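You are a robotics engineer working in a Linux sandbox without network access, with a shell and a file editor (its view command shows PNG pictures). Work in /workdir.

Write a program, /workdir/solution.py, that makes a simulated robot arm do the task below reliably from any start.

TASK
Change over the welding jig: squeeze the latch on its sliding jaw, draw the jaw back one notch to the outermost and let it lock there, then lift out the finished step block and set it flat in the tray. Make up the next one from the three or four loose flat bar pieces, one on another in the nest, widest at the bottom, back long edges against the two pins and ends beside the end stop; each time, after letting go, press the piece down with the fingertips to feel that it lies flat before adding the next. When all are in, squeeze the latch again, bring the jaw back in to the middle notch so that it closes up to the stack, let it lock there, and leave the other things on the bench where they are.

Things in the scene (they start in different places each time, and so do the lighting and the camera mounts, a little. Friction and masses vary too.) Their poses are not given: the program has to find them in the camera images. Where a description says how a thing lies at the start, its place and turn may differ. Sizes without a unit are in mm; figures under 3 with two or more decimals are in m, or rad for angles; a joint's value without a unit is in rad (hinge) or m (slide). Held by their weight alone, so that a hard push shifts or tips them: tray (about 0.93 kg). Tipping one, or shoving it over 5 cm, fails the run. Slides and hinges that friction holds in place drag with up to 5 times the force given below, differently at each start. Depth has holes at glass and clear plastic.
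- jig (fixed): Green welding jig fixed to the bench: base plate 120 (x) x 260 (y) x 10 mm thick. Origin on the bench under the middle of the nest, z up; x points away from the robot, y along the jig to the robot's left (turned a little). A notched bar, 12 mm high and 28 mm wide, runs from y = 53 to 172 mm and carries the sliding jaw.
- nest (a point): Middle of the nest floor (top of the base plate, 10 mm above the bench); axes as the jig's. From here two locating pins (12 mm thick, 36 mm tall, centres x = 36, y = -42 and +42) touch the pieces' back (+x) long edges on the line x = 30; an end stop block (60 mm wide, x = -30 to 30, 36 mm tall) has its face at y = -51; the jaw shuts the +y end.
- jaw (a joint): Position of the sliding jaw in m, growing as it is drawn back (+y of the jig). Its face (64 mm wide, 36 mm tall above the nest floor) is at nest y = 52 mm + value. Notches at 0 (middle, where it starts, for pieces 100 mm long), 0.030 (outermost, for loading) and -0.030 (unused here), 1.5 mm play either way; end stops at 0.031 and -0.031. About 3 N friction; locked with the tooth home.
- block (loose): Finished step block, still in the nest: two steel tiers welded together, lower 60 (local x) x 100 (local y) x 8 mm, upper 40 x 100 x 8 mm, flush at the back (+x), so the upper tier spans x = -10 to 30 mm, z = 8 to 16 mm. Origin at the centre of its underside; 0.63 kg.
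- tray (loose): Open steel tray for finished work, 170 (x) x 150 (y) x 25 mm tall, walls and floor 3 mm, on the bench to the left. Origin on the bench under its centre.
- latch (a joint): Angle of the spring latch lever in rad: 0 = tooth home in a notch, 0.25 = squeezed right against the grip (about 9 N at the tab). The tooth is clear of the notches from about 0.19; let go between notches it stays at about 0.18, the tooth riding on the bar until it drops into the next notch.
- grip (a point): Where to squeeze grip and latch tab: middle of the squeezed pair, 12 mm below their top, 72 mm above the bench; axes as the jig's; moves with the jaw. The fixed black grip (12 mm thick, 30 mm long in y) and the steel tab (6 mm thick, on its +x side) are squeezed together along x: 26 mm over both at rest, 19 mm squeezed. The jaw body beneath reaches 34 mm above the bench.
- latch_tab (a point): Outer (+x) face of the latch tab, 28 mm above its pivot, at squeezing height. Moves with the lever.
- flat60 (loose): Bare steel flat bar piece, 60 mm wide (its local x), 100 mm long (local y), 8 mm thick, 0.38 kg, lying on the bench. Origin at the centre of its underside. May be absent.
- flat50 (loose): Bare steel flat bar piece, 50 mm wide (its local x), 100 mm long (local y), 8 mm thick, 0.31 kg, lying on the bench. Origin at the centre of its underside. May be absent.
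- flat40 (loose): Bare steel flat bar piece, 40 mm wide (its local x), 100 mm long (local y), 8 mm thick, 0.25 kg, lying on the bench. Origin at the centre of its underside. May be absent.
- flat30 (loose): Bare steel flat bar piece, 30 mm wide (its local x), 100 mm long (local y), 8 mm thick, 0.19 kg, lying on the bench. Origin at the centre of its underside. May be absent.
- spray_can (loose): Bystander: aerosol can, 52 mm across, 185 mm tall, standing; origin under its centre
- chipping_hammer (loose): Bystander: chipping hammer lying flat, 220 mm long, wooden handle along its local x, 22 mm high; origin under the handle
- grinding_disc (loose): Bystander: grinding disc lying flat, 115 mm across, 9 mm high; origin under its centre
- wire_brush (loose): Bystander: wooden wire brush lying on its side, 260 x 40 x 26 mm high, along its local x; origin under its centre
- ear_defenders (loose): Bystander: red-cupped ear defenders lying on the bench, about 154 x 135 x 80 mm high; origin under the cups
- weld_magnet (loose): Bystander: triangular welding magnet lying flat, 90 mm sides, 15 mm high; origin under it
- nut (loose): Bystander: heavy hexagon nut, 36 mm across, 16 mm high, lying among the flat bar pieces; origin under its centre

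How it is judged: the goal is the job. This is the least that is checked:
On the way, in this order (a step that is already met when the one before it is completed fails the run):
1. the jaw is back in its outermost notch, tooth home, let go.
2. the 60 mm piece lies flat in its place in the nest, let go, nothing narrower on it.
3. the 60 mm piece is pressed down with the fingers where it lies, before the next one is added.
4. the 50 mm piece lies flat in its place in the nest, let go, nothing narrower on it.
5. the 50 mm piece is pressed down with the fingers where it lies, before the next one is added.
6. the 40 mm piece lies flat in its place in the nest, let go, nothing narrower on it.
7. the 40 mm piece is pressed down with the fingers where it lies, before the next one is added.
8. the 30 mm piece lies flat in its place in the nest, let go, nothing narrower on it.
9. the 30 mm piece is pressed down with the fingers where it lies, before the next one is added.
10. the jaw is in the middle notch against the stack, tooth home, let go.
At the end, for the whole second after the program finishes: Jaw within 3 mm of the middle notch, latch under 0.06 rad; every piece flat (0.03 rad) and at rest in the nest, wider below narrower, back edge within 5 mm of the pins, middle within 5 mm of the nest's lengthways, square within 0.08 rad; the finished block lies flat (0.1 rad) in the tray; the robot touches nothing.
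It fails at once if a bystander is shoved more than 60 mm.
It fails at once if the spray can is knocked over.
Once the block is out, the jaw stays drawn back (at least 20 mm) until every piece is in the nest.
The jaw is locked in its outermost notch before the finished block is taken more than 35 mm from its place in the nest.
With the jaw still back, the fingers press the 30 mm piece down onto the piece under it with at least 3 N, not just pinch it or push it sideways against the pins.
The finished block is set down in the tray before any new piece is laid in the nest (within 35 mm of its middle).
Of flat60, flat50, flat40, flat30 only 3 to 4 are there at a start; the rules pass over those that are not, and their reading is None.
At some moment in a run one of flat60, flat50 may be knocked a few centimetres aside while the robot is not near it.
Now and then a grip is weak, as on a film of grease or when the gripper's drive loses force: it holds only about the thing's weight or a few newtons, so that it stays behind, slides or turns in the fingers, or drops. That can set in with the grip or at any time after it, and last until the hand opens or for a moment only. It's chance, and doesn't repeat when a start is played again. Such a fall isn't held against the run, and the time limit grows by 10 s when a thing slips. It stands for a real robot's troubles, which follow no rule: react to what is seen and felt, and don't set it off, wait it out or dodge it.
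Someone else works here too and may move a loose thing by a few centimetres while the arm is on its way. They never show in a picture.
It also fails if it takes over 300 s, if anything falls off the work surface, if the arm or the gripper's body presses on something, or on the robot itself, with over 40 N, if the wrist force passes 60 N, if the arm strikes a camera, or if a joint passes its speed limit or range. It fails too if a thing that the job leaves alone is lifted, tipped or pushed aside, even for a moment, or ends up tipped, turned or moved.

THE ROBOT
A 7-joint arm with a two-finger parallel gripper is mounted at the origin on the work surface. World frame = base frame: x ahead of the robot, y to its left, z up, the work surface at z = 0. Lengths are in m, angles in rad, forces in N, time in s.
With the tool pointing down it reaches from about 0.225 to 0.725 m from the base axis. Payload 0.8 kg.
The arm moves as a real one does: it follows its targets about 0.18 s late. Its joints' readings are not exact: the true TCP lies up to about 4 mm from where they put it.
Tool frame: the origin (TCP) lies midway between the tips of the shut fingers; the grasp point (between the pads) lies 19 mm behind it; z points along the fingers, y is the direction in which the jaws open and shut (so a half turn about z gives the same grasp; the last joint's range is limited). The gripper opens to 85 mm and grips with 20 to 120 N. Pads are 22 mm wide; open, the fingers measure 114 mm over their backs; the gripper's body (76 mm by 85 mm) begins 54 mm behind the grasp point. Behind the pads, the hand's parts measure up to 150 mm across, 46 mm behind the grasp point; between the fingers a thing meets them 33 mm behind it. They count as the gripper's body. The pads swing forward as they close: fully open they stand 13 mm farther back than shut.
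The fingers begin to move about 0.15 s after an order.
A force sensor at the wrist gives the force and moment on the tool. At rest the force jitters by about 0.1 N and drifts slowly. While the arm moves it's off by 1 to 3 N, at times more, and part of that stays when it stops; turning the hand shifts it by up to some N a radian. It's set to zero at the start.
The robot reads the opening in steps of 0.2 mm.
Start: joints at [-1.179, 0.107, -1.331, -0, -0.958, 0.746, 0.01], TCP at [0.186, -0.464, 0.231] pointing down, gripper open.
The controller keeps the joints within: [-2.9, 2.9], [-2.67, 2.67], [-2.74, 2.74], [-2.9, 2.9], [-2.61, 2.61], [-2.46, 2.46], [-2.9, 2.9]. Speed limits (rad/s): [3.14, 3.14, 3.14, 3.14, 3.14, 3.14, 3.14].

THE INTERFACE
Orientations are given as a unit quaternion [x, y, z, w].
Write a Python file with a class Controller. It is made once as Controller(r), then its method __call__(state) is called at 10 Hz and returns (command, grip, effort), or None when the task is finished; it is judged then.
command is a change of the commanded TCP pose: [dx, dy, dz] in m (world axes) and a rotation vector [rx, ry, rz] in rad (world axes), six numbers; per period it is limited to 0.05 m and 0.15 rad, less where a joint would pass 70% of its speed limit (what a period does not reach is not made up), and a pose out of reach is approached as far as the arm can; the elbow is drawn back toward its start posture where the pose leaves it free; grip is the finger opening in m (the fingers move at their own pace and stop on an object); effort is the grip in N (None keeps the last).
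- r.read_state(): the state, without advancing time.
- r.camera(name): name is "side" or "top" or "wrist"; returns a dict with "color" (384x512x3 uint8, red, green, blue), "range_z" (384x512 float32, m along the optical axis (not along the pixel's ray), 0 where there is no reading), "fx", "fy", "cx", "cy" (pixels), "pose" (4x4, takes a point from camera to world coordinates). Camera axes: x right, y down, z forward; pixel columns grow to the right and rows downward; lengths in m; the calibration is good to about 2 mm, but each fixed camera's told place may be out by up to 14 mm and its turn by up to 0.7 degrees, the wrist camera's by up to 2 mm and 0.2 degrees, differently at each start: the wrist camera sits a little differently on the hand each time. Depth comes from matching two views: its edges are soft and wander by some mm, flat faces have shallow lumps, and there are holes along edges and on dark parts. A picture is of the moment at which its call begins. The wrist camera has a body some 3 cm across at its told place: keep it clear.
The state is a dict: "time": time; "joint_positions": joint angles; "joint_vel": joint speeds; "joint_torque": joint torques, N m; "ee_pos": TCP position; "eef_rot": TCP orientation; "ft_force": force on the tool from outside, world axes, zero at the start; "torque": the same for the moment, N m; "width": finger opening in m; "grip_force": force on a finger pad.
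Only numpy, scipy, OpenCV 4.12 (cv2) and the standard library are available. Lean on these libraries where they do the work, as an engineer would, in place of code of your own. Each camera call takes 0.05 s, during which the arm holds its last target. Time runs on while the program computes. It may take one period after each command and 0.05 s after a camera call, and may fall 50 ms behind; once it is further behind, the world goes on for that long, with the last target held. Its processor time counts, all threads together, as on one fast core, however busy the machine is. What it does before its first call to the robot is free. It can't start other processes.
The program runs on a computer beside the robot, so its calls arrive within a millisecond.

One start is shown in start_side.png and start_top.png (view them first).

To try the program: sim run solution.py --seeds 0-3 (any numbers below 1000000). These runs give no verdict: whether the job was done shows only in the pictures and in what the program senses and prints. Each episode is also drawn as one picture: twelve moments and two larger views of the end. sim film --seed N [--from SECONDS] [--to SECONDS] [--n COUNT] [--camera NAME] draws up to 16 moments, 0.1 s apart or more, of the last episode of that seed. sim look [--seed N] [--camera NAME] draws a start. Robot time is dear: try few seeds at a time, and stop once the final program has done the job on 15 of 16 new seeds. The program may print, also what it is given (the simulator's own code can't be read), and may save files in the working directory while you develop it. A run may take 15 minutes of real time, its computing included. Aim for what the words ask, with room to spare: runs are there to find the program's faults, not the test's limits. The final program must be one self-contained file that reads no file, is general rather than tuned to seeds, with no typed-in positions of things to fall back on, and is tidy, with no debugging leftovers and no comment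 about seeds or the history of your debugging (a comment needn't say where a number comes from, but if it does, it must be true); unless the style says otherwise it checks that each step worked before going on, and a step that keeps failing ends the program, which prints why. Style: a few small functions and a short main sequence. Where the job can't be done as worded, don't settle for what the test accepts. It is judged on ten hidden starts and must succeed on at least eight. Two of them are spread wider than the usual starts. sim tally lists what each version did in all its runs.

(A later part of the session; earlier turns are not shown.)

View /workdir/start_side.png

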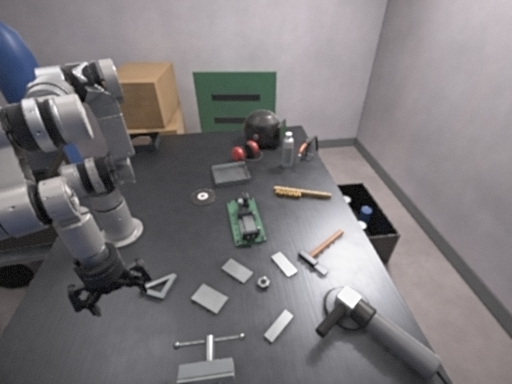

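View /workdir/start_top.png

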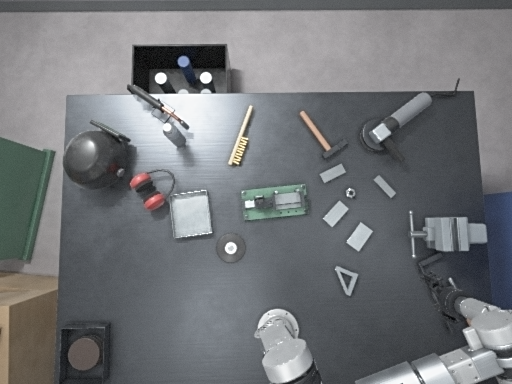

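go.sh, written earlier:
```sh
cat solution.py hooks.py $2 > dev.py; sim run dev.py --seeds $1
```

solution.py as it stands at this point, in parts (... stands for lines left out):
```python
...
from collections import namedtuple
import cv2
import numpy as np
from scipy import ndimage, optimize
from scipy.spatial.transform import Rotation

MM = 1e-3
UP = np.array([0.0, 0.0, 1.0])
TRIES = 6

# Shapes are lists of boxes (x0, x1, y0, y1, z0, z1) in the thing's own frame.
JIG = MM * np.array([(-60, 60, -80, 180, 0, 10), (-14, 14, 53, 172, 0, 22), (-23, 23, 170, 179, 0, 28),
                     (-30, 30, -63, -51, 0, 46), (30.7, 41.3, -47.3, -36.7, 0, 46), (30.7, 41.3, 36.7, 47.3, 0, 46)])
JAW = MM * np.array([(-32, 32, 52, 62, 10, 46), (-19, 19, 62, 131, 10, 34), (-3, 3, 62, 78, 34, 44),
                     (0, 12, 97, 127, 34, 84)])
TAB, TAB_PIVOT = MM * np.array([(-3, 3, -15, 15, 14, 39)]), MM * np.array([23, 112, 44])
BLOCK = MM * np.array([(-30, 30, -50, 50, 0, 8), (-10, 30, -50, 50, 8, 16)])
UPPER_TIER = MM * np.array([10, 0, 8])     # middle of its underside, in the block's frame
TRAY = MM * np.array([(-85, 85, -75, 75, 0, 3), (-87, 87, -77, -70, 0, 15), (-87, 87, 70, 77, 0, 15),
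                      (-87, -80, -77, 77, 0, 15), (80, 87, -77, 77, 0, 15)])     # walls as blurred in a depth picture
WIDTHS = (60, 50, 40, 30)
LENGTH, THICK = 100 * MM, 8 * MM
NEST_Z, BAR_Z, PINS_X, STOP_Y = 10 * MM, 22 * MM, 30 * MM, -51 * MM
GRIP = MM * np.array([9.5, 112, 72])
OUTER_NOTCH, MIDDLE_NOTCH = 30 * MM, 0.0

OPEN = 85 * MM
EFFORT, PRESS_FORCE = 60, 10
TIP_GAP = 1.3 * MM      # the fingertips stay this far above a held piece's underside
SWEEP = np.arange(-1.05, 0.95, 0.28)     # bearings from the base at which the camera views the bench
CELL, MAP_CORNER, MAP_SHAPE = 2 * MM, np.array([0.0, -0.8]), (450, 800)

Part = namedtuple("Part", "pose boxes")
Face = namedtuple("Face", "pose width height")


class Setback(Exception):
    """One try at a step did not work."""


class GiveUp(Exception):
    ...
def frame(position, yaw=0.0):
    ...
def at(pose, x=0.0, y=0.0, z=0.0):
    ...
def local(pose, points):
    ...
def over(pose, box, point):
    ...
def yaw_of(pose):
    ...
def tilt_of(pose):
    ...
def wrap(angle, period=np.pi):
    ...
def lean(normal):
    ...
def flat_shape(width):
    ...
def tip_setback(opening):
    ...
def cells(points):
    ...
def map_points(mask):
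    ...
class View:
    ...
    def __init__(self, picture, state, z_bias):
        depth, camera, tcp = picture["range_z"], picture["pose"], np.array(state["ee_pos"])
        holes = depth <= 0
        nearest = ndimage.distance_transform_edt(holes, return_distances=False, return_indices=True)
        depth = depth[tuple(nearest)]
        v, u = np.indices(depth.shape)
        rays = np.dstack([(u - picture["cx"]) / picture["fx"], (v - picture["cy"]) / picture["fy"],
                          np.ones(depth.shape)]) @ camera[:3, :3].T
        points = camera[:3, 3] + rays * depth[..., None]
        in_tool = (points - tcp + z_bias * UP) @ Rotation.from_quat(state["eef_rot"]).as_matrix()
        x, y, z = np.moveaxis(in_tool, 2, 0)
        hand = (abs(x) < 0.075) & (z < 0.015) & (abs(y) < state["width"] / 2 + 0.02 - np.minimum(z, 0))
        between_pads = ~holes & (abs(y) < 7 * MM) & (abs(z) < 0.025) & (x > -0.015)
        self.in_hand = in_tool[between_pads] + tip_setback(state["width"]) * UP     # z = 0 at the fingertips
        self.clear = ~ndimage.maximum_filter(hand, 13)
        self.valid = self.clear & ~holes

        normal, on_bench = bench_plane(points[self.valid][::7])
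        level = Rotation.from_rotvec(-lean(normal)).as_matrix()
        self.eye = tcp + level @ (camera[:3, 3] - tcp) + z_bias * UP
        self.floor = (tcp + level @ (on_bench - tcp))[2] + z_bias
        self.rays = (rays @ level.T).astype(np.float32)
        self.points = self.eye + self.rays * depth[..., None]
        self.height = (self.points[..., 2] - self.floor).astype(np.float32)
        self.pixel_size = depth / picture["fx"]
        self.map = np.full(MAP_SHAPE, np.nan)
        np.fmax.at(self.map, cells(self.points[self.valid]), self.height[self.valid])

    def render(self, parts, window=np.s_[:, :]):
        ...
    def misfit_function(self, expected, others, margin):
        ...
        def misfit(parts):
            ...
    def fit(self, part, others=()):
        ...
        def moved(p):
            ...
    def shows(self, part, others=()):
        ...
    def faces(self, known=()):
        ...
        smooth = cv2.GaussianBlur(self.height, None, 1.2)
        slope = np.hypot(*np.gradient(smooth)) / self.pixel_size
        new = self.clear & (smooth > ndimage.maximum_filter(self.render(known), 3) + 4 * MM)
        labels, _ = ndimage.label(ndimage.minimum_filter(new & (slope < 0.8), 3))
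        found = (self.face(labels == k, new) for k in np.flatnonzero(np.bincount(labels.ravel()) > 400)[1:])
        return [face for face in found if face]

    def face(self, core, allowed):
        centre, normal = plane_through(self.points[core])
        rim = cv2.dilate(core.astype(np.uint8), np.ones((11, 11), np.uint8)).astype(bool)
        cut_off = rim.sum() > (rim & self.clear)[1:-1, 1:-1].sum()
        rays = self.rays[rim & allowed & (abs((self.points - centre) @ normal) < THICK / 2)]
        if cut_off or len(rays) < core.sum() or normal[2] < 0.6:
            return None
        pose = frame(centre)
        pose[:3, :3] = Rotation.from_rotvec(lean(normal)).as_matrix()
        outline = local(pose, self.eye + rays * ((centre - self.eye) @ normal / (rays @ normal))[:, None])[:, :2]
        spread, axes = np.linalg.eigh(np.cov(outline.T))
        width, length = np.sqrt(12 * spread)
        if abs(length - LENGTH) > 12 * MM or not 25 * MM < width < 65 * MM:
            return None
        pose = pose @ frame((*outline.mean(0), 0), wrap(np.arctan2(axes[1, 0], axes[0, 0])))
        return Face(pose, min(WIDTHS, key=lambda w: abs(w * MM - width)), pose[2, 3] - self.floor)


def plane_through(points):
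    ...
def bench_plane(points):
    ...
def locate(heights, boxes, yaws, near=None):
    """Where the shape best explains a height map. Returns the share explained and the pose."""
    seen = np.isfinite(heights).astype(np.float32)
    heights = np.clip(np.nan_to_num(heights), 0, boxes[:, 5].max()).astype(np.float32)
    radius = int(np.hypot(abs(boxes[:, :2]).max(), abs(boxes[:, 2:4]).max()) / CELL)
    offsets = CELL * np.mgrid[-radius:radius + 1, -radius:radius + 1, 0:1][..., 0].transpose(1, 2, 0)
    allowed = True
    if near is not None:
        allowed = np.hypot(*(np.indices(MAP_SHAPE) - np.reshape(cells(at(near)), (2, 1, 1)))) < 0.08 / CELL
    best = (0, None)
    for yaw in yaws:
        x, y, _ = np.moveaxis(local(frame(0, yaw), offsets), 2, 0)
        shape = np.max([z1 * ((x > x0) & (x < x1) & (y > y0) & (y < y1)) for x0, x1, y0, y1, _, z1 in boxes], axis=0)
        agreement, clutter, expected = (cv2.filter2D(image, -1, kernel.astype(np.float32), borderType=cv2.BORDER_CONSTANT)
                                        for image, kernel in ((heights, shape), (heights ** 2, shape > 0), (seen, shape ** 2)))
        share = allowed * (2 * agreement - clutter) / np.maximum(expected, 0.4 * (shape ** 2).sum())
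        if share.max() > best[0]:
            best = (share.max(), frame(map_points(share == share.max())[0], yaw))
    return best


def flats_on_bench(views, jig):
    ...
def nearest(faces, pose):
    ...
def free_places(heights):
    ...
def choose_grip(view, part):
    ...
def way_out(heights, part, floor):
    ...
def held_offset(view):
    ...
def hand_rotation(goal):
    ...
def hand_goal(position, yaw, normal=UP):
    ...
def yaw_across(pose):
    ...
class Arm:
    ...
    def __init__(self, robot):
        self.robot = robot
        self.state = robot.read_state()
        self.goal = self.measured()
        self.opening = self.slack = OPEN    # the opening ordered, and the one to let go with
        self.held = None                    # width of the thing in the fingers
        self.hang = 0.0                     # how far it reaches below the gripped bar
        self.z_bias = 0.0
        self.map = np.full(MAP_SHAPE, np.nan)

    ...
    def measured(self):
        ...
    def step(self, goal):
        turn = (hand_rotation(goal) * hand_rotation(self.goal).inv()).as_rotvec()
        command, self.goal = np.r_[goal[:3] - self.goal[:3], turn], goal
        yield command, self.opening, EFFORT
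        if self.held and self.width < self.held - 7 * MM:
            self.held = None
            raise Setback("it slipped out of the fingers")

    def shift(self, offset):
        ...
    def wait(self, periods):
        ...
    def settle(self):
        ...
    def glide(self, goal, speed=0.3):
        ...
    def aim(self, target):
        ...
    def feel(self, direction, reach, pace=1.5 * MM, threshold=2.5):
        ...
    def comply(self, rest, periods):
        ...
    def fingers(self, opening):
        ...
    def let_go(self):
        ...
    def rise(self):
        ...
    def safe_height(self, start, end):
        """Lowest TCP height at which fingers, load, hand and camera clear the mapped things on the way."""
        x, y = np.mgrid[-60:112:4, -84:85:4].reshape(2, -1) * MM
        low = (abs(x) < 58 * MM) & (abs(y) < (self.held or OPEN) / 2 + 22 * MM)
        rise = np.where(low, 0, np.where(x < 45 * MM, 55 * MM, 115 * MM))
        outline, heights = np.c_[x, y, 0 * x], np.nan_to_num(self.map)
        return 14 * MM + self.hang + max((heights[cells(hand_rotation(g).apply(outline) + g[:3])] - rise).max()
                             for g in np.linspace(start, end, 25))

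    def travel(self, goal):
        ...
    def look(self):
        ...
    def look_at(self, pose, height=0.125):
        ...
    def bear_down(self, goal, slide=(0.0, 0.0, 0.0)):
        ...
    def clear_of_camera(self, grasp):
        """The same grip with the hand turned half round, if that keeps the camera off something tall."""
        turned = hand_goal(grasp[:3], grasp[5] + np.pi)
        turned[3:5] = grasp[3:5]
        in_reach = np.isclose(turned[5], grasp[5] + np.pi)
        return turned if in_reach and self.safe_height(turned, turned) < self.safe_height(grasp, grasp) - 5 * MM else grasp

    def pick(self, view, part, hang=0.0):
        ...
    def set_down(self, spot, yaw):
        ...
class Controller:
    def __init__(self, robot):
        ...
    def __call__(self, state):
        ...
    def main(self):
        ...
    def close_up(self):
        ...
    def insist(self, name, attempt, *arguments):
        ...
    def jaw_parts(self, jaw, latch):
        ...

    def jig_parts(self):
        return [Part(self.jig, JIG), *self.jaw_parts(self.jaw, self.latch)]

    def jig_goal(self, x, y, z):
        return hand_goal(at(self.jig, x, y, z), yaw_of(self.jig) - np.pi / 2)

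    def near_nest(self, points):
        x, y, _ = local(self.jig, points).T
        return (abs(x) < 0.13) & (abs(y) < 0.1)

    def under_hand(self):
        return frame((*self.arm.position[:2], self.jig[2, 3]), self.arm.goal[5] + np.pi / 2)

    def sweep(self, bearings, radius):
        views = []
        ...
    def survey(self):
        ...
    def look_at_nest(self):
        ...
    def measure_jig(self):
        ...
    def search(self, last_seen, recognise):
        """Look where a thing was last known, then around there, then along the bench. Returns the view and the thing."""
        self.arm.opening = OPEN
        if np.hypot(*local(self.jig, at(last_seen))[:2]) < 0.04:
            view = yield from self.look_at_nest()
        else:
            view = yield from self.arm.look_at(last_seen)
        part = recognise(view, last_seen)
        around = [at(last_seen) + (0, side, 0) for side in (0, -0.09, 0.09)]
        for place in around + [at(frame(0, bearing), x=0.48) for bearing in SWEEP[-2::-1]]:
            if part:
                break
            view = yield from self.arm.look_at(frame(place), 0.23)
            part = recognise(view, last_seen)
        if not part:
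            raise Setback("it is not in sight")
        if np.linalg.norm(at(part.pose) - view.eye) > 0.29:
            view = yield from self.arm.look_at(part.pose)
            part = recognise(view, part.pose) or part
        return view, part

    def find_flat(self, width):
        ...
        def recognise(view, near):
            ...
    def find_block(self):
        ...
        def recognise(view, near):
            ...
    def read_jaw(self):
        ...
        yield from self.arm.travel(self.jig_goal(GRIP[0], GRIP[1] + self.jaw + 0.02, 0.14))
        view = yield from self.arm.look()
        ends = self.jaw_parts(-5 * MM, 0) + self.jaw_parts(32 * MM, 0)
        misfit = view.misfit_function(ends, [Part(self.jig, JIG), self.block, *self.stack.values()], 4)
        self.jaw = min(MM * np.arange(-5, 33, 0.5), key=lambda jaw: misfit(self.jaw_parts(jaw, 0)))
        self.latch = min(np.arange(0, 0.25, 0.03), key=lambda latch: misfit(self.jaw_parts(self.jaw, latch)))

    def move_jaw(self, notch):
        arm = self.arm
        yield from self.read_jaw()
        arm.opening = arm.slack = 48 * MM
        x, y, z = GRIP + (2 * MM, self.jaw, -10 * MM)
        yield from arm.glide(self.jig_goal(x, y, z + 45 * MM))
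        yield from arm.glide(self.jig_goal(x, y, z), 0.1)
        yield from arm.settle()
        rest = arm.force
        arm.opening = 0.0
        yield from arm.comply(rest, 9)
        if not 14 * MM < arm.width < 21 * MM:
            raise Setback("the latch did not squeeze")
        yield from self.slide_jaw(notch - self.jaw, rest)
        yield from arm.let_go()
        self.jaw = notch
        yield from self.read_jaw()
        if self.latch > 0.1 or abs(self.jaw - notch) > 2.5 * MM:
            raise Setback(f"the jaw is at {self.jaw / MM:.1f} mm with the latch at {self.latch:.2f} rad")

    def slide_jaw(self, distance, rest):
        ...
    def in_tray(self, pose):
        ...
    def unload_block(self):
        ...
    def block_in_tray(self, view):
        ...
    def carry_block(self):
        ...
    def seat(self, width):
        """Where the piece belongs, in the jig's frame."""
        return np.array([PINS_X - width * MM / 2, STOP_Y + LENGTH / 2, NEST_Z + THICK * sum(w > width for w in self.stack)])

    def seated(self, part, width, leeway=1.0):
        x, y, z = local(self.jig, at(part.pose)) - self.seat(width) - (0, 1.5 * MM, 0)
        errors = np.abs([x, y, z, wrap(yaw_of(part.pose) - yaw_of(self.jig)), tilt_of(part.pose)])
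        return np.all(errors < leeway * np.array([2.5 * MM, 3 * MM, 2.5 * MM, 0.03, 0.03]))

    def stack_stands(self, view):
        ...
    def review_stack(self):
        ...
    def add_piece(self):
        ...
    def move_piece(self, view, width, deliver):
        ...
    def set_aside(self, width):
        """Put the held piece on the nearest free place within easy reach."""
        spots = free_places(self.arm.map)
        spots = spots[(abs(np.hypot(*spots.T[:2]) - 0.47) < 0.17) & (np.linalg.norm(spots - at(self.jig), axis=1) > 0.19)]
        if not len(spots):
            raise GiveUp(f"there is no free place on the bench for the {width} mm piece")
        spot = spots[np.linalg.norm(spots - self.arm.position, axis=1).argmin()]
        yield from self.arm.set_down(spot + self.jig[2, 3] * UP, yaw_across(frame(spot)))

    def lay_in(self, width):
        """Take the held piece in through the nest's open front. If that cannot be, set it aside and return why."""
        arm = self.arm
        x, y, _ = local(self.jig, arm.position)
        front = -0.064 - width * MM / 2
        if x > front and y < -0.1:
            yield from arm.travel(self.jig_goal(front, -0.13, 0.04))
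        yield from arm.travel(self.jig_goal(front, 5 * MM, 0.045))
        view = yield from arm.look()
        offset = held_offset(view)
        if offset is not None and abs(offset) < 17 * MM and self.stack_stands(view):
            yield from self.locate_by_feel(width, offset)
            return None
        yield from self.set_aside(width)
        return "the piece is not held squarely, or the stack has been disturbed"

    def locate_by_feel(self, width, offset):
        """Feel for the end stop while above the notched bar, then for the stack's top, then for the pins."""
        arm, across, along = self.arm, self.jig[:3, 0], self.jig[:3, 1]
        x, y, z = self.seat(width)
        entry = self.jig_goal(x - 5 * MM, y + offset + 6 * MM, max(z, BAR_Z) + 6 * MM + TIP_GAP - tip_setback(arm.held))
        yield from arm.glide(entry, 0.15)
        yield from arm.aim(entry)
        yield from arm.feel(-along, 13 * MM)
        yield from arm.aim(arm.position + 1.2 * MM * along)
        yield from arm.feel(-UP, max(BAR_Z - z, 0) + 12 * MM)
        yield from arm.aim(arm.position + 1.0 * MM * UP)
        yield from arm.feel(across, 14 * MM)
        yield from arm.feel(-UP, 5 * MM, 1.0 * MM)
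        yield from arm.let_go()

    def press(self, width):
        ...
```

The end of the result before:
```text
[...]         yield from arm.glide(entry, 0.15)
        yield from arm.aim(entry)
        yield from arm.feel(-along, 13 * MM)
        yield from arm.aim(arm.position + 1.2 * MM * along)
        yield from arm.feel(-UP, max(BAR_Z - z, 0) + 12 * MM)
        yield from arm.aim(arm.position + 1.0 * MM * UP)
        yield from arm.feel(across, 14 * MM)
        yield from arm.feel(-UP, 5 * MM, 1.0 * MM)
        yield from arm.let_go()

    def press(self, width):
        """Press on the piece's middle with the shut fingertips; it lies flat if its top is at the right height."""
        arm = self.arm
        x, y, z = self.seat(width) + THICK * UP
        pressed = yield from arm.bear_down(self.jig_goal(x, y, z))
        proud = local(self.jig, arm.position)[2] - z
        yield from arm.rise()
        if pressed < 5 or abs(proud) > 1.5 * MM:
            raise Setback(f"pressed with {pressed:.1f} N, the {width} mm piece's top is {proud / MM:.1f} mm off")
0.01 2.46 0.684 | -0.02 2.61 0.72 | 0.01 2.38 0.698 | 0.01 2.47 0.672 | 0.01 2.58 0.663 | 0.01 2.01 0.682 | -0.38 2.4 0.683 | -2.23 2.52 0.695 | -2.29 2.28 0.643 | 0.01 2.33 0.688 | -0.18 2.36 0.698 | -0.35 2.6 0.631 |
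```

```bash
cd /workdir; python3 - <<'E'
s=open('solution.py').read()
def rep(a,b):
    global s
    assert s.count(a)==1,a
    s=s.replace(a,b)
def cut(a,b,new):
    global s
    i=s.index(a);j=s.index(b,i);s=s[:i]+new+s[j:]
cut("# Shapes are lists","Part = namedtuple",'''# Shapes are lists of boxes (x0, x1, y0, y1, z0, z1) in the thing's own frame.
JIG = MM * np.array([(-60, 60, -80, 180, 0, 10),                                  # plate
                     (-14, 14, 53, 172, 0, 22), (-23, 23, 170, 179, 0, 28),       # notched bar and its end
                     (-30, 30, -63, -51, 0, 46),                                  # end stop
                     (30.7, 41.3, -47.3, -36.7, 0, 46), (30.7, 41.3, 36.7, 47.3, 0, 46)])     # pins
JAW = MM * np.array([(-32, 32, 52, 62, 10, 46), (-19, 19, 62, 131, 10, 34),       # face and body
                     (-3, 3, 62, 78, 34, 44), (0, 12, 97, 127, 34, 84)])          # rib and grip
TAB = MM * np.array([(-3, 3, -15, 15, 14, 39)])                                   # from the latch's pivot
BLOCK = MM * np.array([(-30, 30, -50, 50, 0, 8), (-10, 30, -50, 50, 8, 16)])
TRAY = MM * np.array([(-85, 85, -75, 75, 0, 3), (-87, 87, -77, -70, 0, 15), (-87, 87, 70, 77, 0, 15),
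                      (-87, -80, -77, 77, 0, 15), (80, 87, -77, 77, 0, 15)])      # walls as blurred in a depth picture
GRIP, TAB_PIVOT = MM * np.array([9.5, 112, 72]), MM * np.array([23, 112, 44])     # with the jaw in the middle notch
UPPER_TIER = MM * np.array([10, 0, 8])                                            # middle of its underside
NEST_Z, BAR_Z, PINS_X, STOP_Y = 10 * MM, 22 * MM, 30 * MM, -51 * MM
OUTER_NOTCH, MIDDLE_NOTCH = 30 * MM, 0.0
WIDTHS = (60, 50, 40, 30)               # the flats go by their width in mm
LENGTH, THICK = 100 * MM, 8 * MM

OPEN = 85 * MM
EFFORT, PRESS_FORCE = 60, 10
TIP_GAP = 1.3 * MM                      # the fingertips stay this far above a held piece's underside
SWEEP = np.arange(-1.05, 0.95, 0.28)    # bearings from the base at which the camera views the bench
CELL, MAP_CORNER, MAP_SHAPE = 2 * MM, np.array([0.0, -0.8]), (450, 800)

''')
rep("""        nearest = ndimage.distance_transform_edt(holes, return_distances=False, return_indices=True)
        depth = depth[tuple(nearest)]
""","""        depth = depth[tuple(ndimage.distance_transform_edt(holes, return_distances=False, return_indices=True))]
""")
rep("""    def face(self, core, allowed):
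""","""    def face(self, core, allowed):
        \"\"\"The rectangle around a smooth patch of pixels; None if it is cut off or has the wrong size.\"\"\"
""")
rep("""        agreement, clutter, expected = (cv2.filter2D(image, -1, kernel.astype(np.float32), borderType=cv2.BORDER_CONSTANT)
                                        for image, kernel in ((heights, shape), (heights ** 2, shape > 0), (seen, shape ** 2)))
""","""        agreement, clutter, expected = (
            cv2.filter2D(image, -1, kernel.astype(np.float32), borderType=cv2.BORDER_CONSTANT)
            for image, kernel in ((heights, shape), (heights ** 2, shape > 0), (seen, shape ** 2)))
""")
rep("""        self.held = None
        yield from self.fingers""","""        self.held, self.hang = None, 0.0
        yield from self.fingers""")
rep("""        return 14 * MM + self.hang + max((heights[cells(hand_rotation(g).apply(outline) + g[:3])] - rise).max()
                             for g in np.linspace(start, end, 25))
""","""        swept = [heights[cells(hand_rotation(goal).apply(outline) + goal[:3])] for goal in np.linspace(start, end, 25)]
        return (swept - rise).max() + self.hang + 14 * MM
""")
rep("""        return turned if in_reach and self.safe_height(turned, turned) < self.safe_height(grasp, grasp) - 5 * MM else grasp
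""","""        clearer = self.safe_height(turned, turned) < self.safe_height(grasp, grasp) - 5 * MM
        return turned if in_reach and clearer else grasp
""")
rep("Look where a thing was last known, then around there, then along the bench. Returns the view and the thing.","Look where a thing was last known, around there, then along the bench. Returns the view and the thing.")
rep("""        return np.array([PINS_X - width * MM / 2, STOP_Y + LENGTH / 2, NEST_Z + THICK * sum(w > width for w in self.stack)])
""","""        below = sum(w > width for w in self.stack)
        return np.array([PINS_X - width * MM / 2, STOP_Y + LENGTH / 2, NEST_Z + THICK * below])
""")
rep("- self.seat(width) - (0, 1.5 * MM, 0)","- self.seat(width) - (0, 1 * MM, 0)")
rep("[2.5 * MM, 3 * MM, 2.5 * MM,","[2.5 * MM, 3.3 * MM, 2.5 * MM,")
rep("""        spots = spots[(abs(np.hypot(*spots.T[:2]) - 0.47) < 0.17) & (np.linalg.norm(spots - at(self.jig), axis=1) > 0.19)]
""","""        in_reach = abs(np.linalg.norm(spots, axis=1) - 0.47) < 0.17
        spots = spots[in_reach & (np.linalg.norm(spots - at(self.jig), axis=1) > 0.19)]
""")
rep("""        entry = self.jig_goal(x - 5 * MM, y + offset + 6 * MM, max(z, BAR_Z) + 6 * MM + TIP_GAP - tip_setback(arm.held))
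""","""        underside = max(z, BAR_Z) + 6 * MM
        entry = self.jig_goal(x - 5 * MM, y + offset + 6 * MM, underside + TIP_GAP - tip_setback(arm.held))
""")
rep("""    def near_nest(self, points):
        x, y, _ = local(self.jig, points).T
        return (abs(x) < 0.13) & (abs(y) < 0.1)
""","""    def near_nest(self, point):
        return over(self.jig, (-0.13, 0.13, -0.1, 0.1), point)
""")
rep("""    def move_jaw(self, notch):
""","""    def move_jaw(self, notch):
        \"\"\"Squeeze the latch, slide the jaw to the notch, let go, and see that the tooth is home.\"\"\"
""")
rep("""        if offset is not None and abs(offset) < 17 * MM and self.stack_stands(view):
            yield from self.locate_by_feel(width, offset)
            return None
        yield from self.set_aside(width)
        return "the piece is not held squarely, or the stack has been disturbed"
""","""        held_well = offset is not None and abs(offset) < 17 * MM
        if held_well and self.stack_stands(view):
            yield from self.locate_by_feel(width, offset)
            return None
        yield from self.set_aside(width)
        return "the stack has been disturbed" if held_well else f"the {width} mm piece is held askew or off centre"
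""")
open('solution.py','w').write(s)
E
awk 'length>120{print FNR}' solution.py; sim run solution.py --seeds 100-107
```

```text
seed 100: ran (165.62 s, 5.07 s of it while the program computed)
  peaks (forces smoothed over 0.04 s; joint_speed as a share of its limit): {'wrist_N': 14.69, 'joint_speed': 0.47}; upsets: ['flat50 knocked at 8.7 s']
  printed:
    131.1 s, lay in the next piece: the stack has been disturbed
    Done: stacked the pieces 60 50 40 30
seed 101: ran (145.56 s, 5.21 s of it while the program computed)
  peaks (forces smoothed over 0.04 s; joint_speed as a share of its limit): {'wrist_N': 10.88, 'joint_speed': 0.46}; upsets: ['flat50 knocked at 34.5 s']
  printed:
    109.6 s, lay in the next piece: it slipped out of the fingers
    Done: stacked the pieces 50 40 30
seed 102: ran (187.47 s, 6.87 s of it while the program computed)
  peaks (forces smoothed over 0.04 s; joint_speed as a share of its limit): {'wrist_N': 26.24, 'joint_speed': 0.43}; upsets: ['flat50 knocked at 11.6 s', 'flat60 was moved 26 mm at 22.8 s']
  printed:
    53.4 s, take the block to the tray: it does not lie flat in the tray
    67.3 s, take the block to the tray: it does not lie flat in the tray
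    80.9 s, take the block to the tray: it does not lie flat in the tray
    Done: stacked the pieces 60 50 30
seed 103: ran (138.26 s, 4.91 s of it while the program computed)
  peaks (forces smoothed over 0.04 s; joint_speed as a share of its limit): {'wrist_N': 13.47, 'joint_speed': 0.45}; upsets: ['flat50 was moved 18 mm at 22.4 s', 'flat50 knocked at 37.7 s']
  printed:
    Done: stacked the pieces 50 40 30
seed 104: ran (149.01 s, 5.06 s of it while the program computed)
  peaks (forces smoothed over 0.04 s; joint_speed as a share of its limit): {'wrist_N': 13.29, 'joint_speed': 0.53}; upsets: ['flat50 knocked at 31.8 s']
  printed:
    116.1 s, lay in the next piece: the stack has been disturbed
    Done: stacked the pieces 50 40 30
seed 105: ran (159.52 s, 4.97 s of it while the program computed)
  peaks (forces smoothed over 0.04 s; joint_speed as a share of its limit): {'wrist_N': 14.87, 'joint_speed': 0.43}; upsets: ['flat50 knocked at 50.5 s', 'flat50 was moved 29 mm at 54.8 s']
  printed:
    77.8 s, lay in the next piece: the 50 mm piece does not lie in its place
    Done: stacked the pieces 50 40 30
seed 106: ran (140.01 s, 5.06 s of it while the program computed)
  peaks (forces smoothed over 0.04 s; joint_speed as a share of its limit): {'wrist_N': 11.99, 'joint_speed': 0.53}; upsets: ['flat50 knocked at 55.9 s']
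  printed:
    Done: stacked the pieces 50 40 30
seed 107: ran (160.9 s, 5.2 s of it while the program computed)
  peaks (forces smoothed over 0.04 s; joint_speed as a share of its limit): {'wrist_N': 14.67, 'joint_speed': 0.43}; upsets: ['flat60 knocked at 73.2 s']
  printed:
    102.4 s, lay in the next piece: it slipped out of the fingers
    Done: stacked the pieces 60 50 40 30
seed 100 drawn, picture: /workdir/pics/film_25_100.png
seed 101 drawn, picture: /workdir/pics/film_25_101.png
seed 102 drawn, picture: /workdir/pics/film_25_102.png
seed 103 drawn, picture: /workdir/pics/film_25_103.png
seed 104 drawn, picture: /workdir/pics/film_25_104.png
seed 105 drawn, picture: /workdir/pics/film_25_105.png
seed 106 drawn, picture: /workdir/pics/film_25_106.png
seed 107 drawn, picture: /workdir/pics/film_25_107.png
8 run
```

```bash
cd /workdir; rm -r d/0*; bash go.sh 100,102,104,105 > log; awk '/^seed|ID|Done|tray|lay in|False|not shown/ {print} ' log; echo; sed -n '/^seed 102: /,/^seed 104: /p' log | head -50;  sed -n '/^seed 105: /,$p' log | sed -n 18,45p
```

View /workdir/pics/film_25_102.png

```text
seed 100: ran (150.27 s, 4.78 s of it while the program computed)
    ID 044d9b69
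      10.8 survey {50: array([ 0.4426, -0.0971]), 60: array([ 0.4574, -0.4394]), 40: array([ 0.5283, -0.2059]), 30: array([ 0.5328, -0.3324])} jig [ 0.575 -0.017  0.   ] -0.05 tray [0.397 0.327 0.   ] 0.11
    Done: stacked the pieces 60 50 40 30
seed 102: ran (186.66 s, 6.56 s of it while the program computed)
    ID 03df1a19
      20.5 survey {60: array([ 0.4691, -0.2344]), 30: array([ 0.499 , -0.3401]), 50: array([ 0.5128, -0.4217])} jig [0.449 0.161 0.   ] -0.05 tray [0.503 0.479 0.   ] -0.1
    52.7 s, take the block to the tray: it does not lie flat in the tray
    66.7 s, take the block to the tray: it does not lie flat in the tray
    81.3 s, take the block to the tray: it does not lie flat in the tray
    Done: stacked the pieces 60 50 30
seed 104: ran (134.76 s, 4.76 s of it while the program computed)
    ID 04500380
      20.7 survey {50: array([ 0.5303, -0.2439]), 30: array([ 0.6103, -0.3687]), 40: array([ 0.3369, -0.2678])} jig [ 0.593 -0.053  0.   ] 0.05 tray [0.513 0.363 0.   ] 0.04
    Done: stacked the pieces 50 40 30
seed 105: ran (167.45 s, 4.85 s of it while the program computed)
    ID 03dc7c4c
      21.0 survey {40: array([ 0.4779, -0.1419]), 30: array([ 0.4736, -0.4225]), 50: array([ 0.5508, -0.3113])} jig [0.541 0.087 0.   ] -0.1 tray [0.365 0.277 0.   ] 0.11
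    43.4 s, take the block to the tray: it slipped out of the fingers
    83.0 s, lay in the next piece: the 50 mm piece is held askew or off centre
    Done: stacked the pieces 50 40 30
seed 100 drawn, picture: /workdir/pics/film_29_100.png
seed 102 drawn, picture: /workdir/pics/film_29_102.png
seed 104 drawn, picture: /workdir/pics/film_29_104.png
seed 105 drawn, picture: /workdir/pics/film_29_105.png

seed 102: ran (186.66 s, 6.56 s of it while the program computed)
  peaks (forces smoothed over 0.04 s; joint_speed as a share of its limit): {'wrist_N': 23.27, 'joint_speed': 0.43}; upsets: ['flat50 knocked at 11.6 s', 'flat60 was moved 26 mm at 22.4 s']
  printed:
    ID 03df1a19
      10.8 locate 0.82 [0.449 0.161 0.   ] -0.05 cpu 1.27
      10.8 locate 0.68 [0.503 0.479 0.   ] -0.1 cpu 1.54
      20.5 survey {60: array([ 0.4691, -0.2344]), 30: array([ 0.499 , -0.3401]), 50: array([ 0.5128, -0.4217])} jig [0.449 0.161 0.   ] -0.05 tray [0.503 0.479 0.   ] -0.1
      27.0   feel [-0. -0. -1.] True [10.7  0.7 30.1]
      27.6 jig [ 0.4477  0.1612 -0.0006] -0.05 bias 4.07
      28.8 jaw -0.5 latch 0.03
      34.7 slid [  8.5 142.8  63. ] 0.018343 [-0.2903 -1.5712  5.9055]
      36.5 jaw 30.0 latch 0.03
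      37.8 found 60 [-1.5  0.5 10.1] yaw -0.002 tilt 0.002
      42.2 picked w 37.6 gf 64 [0.6 0.6 0.9]
      47.2 locate 0.85 [0.501 0.477 0.   ] -0.1 cpu 0.54
      47.2   held 1.5 top -6.2 [ 0.    -0.002]
      48.4   held 1.7 top -6.2 [ 0.004 -0.002]
      49.8   feel [-0. -0. -1.] True [ 43.1 323.2  29.3]
      52.7 found 60 [ 21.8 326.7  20. ] yaw 0.028 tilt 0.315
    52.7 s, take the block to the tray: it does not lie flat in the tray
      54.1 found 60 [ 21.7 326.4  19.9] yaw 0.035 tilt 0.316
      59.0 picked w 37.8 gf 62 [-0.7 -0.3  0.2]
      61.1 locate 0.91 [0.501 0.477 0.   ] -0.1 cpu 0.57
      61.1   held 0.6 top -6.7 [0.006 0.005]
      62.0   held 0.7 top -6.7 [0.006 0.009]
      63.8   feel [-0. -0. -1.] True [ 42.4 321.1  25.8]
      66.7 found 60 [ 21.  323.2  19.9] yaw 0.065 tilt 0.350
    66.7 s, take the block to the tray: it does not lie flat in the tray
      68.2 found 60 [ 20.4 322.8  19.8] yaw 0.068 tilt 0.349
      73.3 picked w 37.6 gf 61 [0.1 1.  1.7]
      75.6 locate 0.91 [0.499 0.477 0.   ] -0.1 cpu 0.55
      75.6   held 1.9 top -4.8 [ 0.004 -0.001]
      76.8   held 2.2 top -4.8 [0.004 0.012]
      78.4   feel [-0. -0. -1.] True [ 38. 321.  27.]
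      81.3 found 60 [ 16.2 324.4  18.8] yaw 0.036 tilt 0.328
    81.3 s, take the block to the tray: it does not lie flat in the tray
      82.8 found 60 [ 16.3 324.4  18.8] yaw 0.034 tilt 0.328
      87.0 picked w 37.8 gf 62 [ 0.1  0.2 -0.5]
      89.3 locate 0.91 [0.499 0.477 0.   ] -0.1 cpu 0.64
      89.3   held 1.4 top -6.9 [0.005 0.003]
      90.3   held 1.4 top -6.9 [0.007 0.   ]
      92.4   feel [-0. -0. -1.] True [ 36.9 320.8  11.1]
      95.3 found 60 [ 27.5 321.7   2.8] yaw -0.053 tilt 0.002
      99.5 found 60 [  16.6 -384.9   -0.1] yaw 0.758 tilt 0.002
     104.1 picked w 57.7 gf 69 [ 0.7 -2.  -2.8]
     107.9   held 1.1 top -6.9 [-0.002 -0.004]
     111.0   feel [-0. -1. -0.] True [-3.9 -1.  24.9]
     113.6   feel [-0. -0. -1.] True [-3.9 -1.   7.2]
     115.4   feel [ 1. -0.  0.] True [-0.8 -1.   7.5]
     115.9   feel [-0. -0. -1.] True [-0.8 -1.   7.2]
      54.1 locate 0.92 [0.363 0.279 0.   ] 0.11 cpu 0.55
      54.1   held 0.4 top -6.1 [-0.003  0.014]
      55.4   held 0.6 top -6.1 [-0.003  0.012]
      57.1   feel [-0. -0. -1.] True [-191.5  178.2   11. ]
      59.2 found 60 [-202.5  176.8    2.8] yaw 0.194 tilt 0.003
      67.7 found 50 [ -18.8 -393.8    0. ] yaw -1.352 tilt 0.002
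      72.0 picked w 47.7 gf 64 [ 0.5  0.7 -0.6]
      75.8   held None top -0.9 [0.011 0.019]
      77.7   held None top -1.0 [0.005 0.021]
      79.9   feel [-0. -0. -1.] True [-148.1 -197.8    4.3]
    83.0 s, lay in the next piece: the 50 mm piece is held askew or off centre
      85.2 found 50 [-148.9 -198.7    0.1] yaw 0.075 tilt 0.001
      89.7 picked w 47.7 gf 66 [ 0.7 -0.2 -0.8]
      92.2   held 0.4 top -5.6 [-0.007  0.014]
      95.3   feel [-0. -1. -0.] True [ 0.4 -1.4 26.5]
      97.9   feel [-0. -0. -1.] True [ 1.5 -1.3  9.3]
      99.9   feel [ 1. -0.  0.] True [ 6.2 -1.5  9.5]
     100.4   feel [-0. -0. -1.] True [ 6.2 -1.4  9.3]
     102.4 found 50 [ 5.  -1.  10.1] yaw -0.005 tilt 0.001
     104.7   feel [-0. -0. -1.] True [ 6.  -0.7 18. ]
     105.9   bear 10.3 [ 6.1 -0.7 18. ]
     106.6 pressed (50,)
     108.1 found 40 [ -43.2 -230.6    0. ] yaw -0.676 tilt 0.002
     112.5 picked w 37.6 gf 64 [1.6 1.  1. ]
     115.4   held 1.4 top -5.3 [-0.008  0.013]
     115.4   stack 50 [-0.7 -0.8  0.1] -0.005 True
     118.4   feel [-0. -1. -0.] True [ 5.7 -0.1 28.1]
     120.5   feel [-0. -0. -1.] True [ 6.7  1.7 18.9]
```

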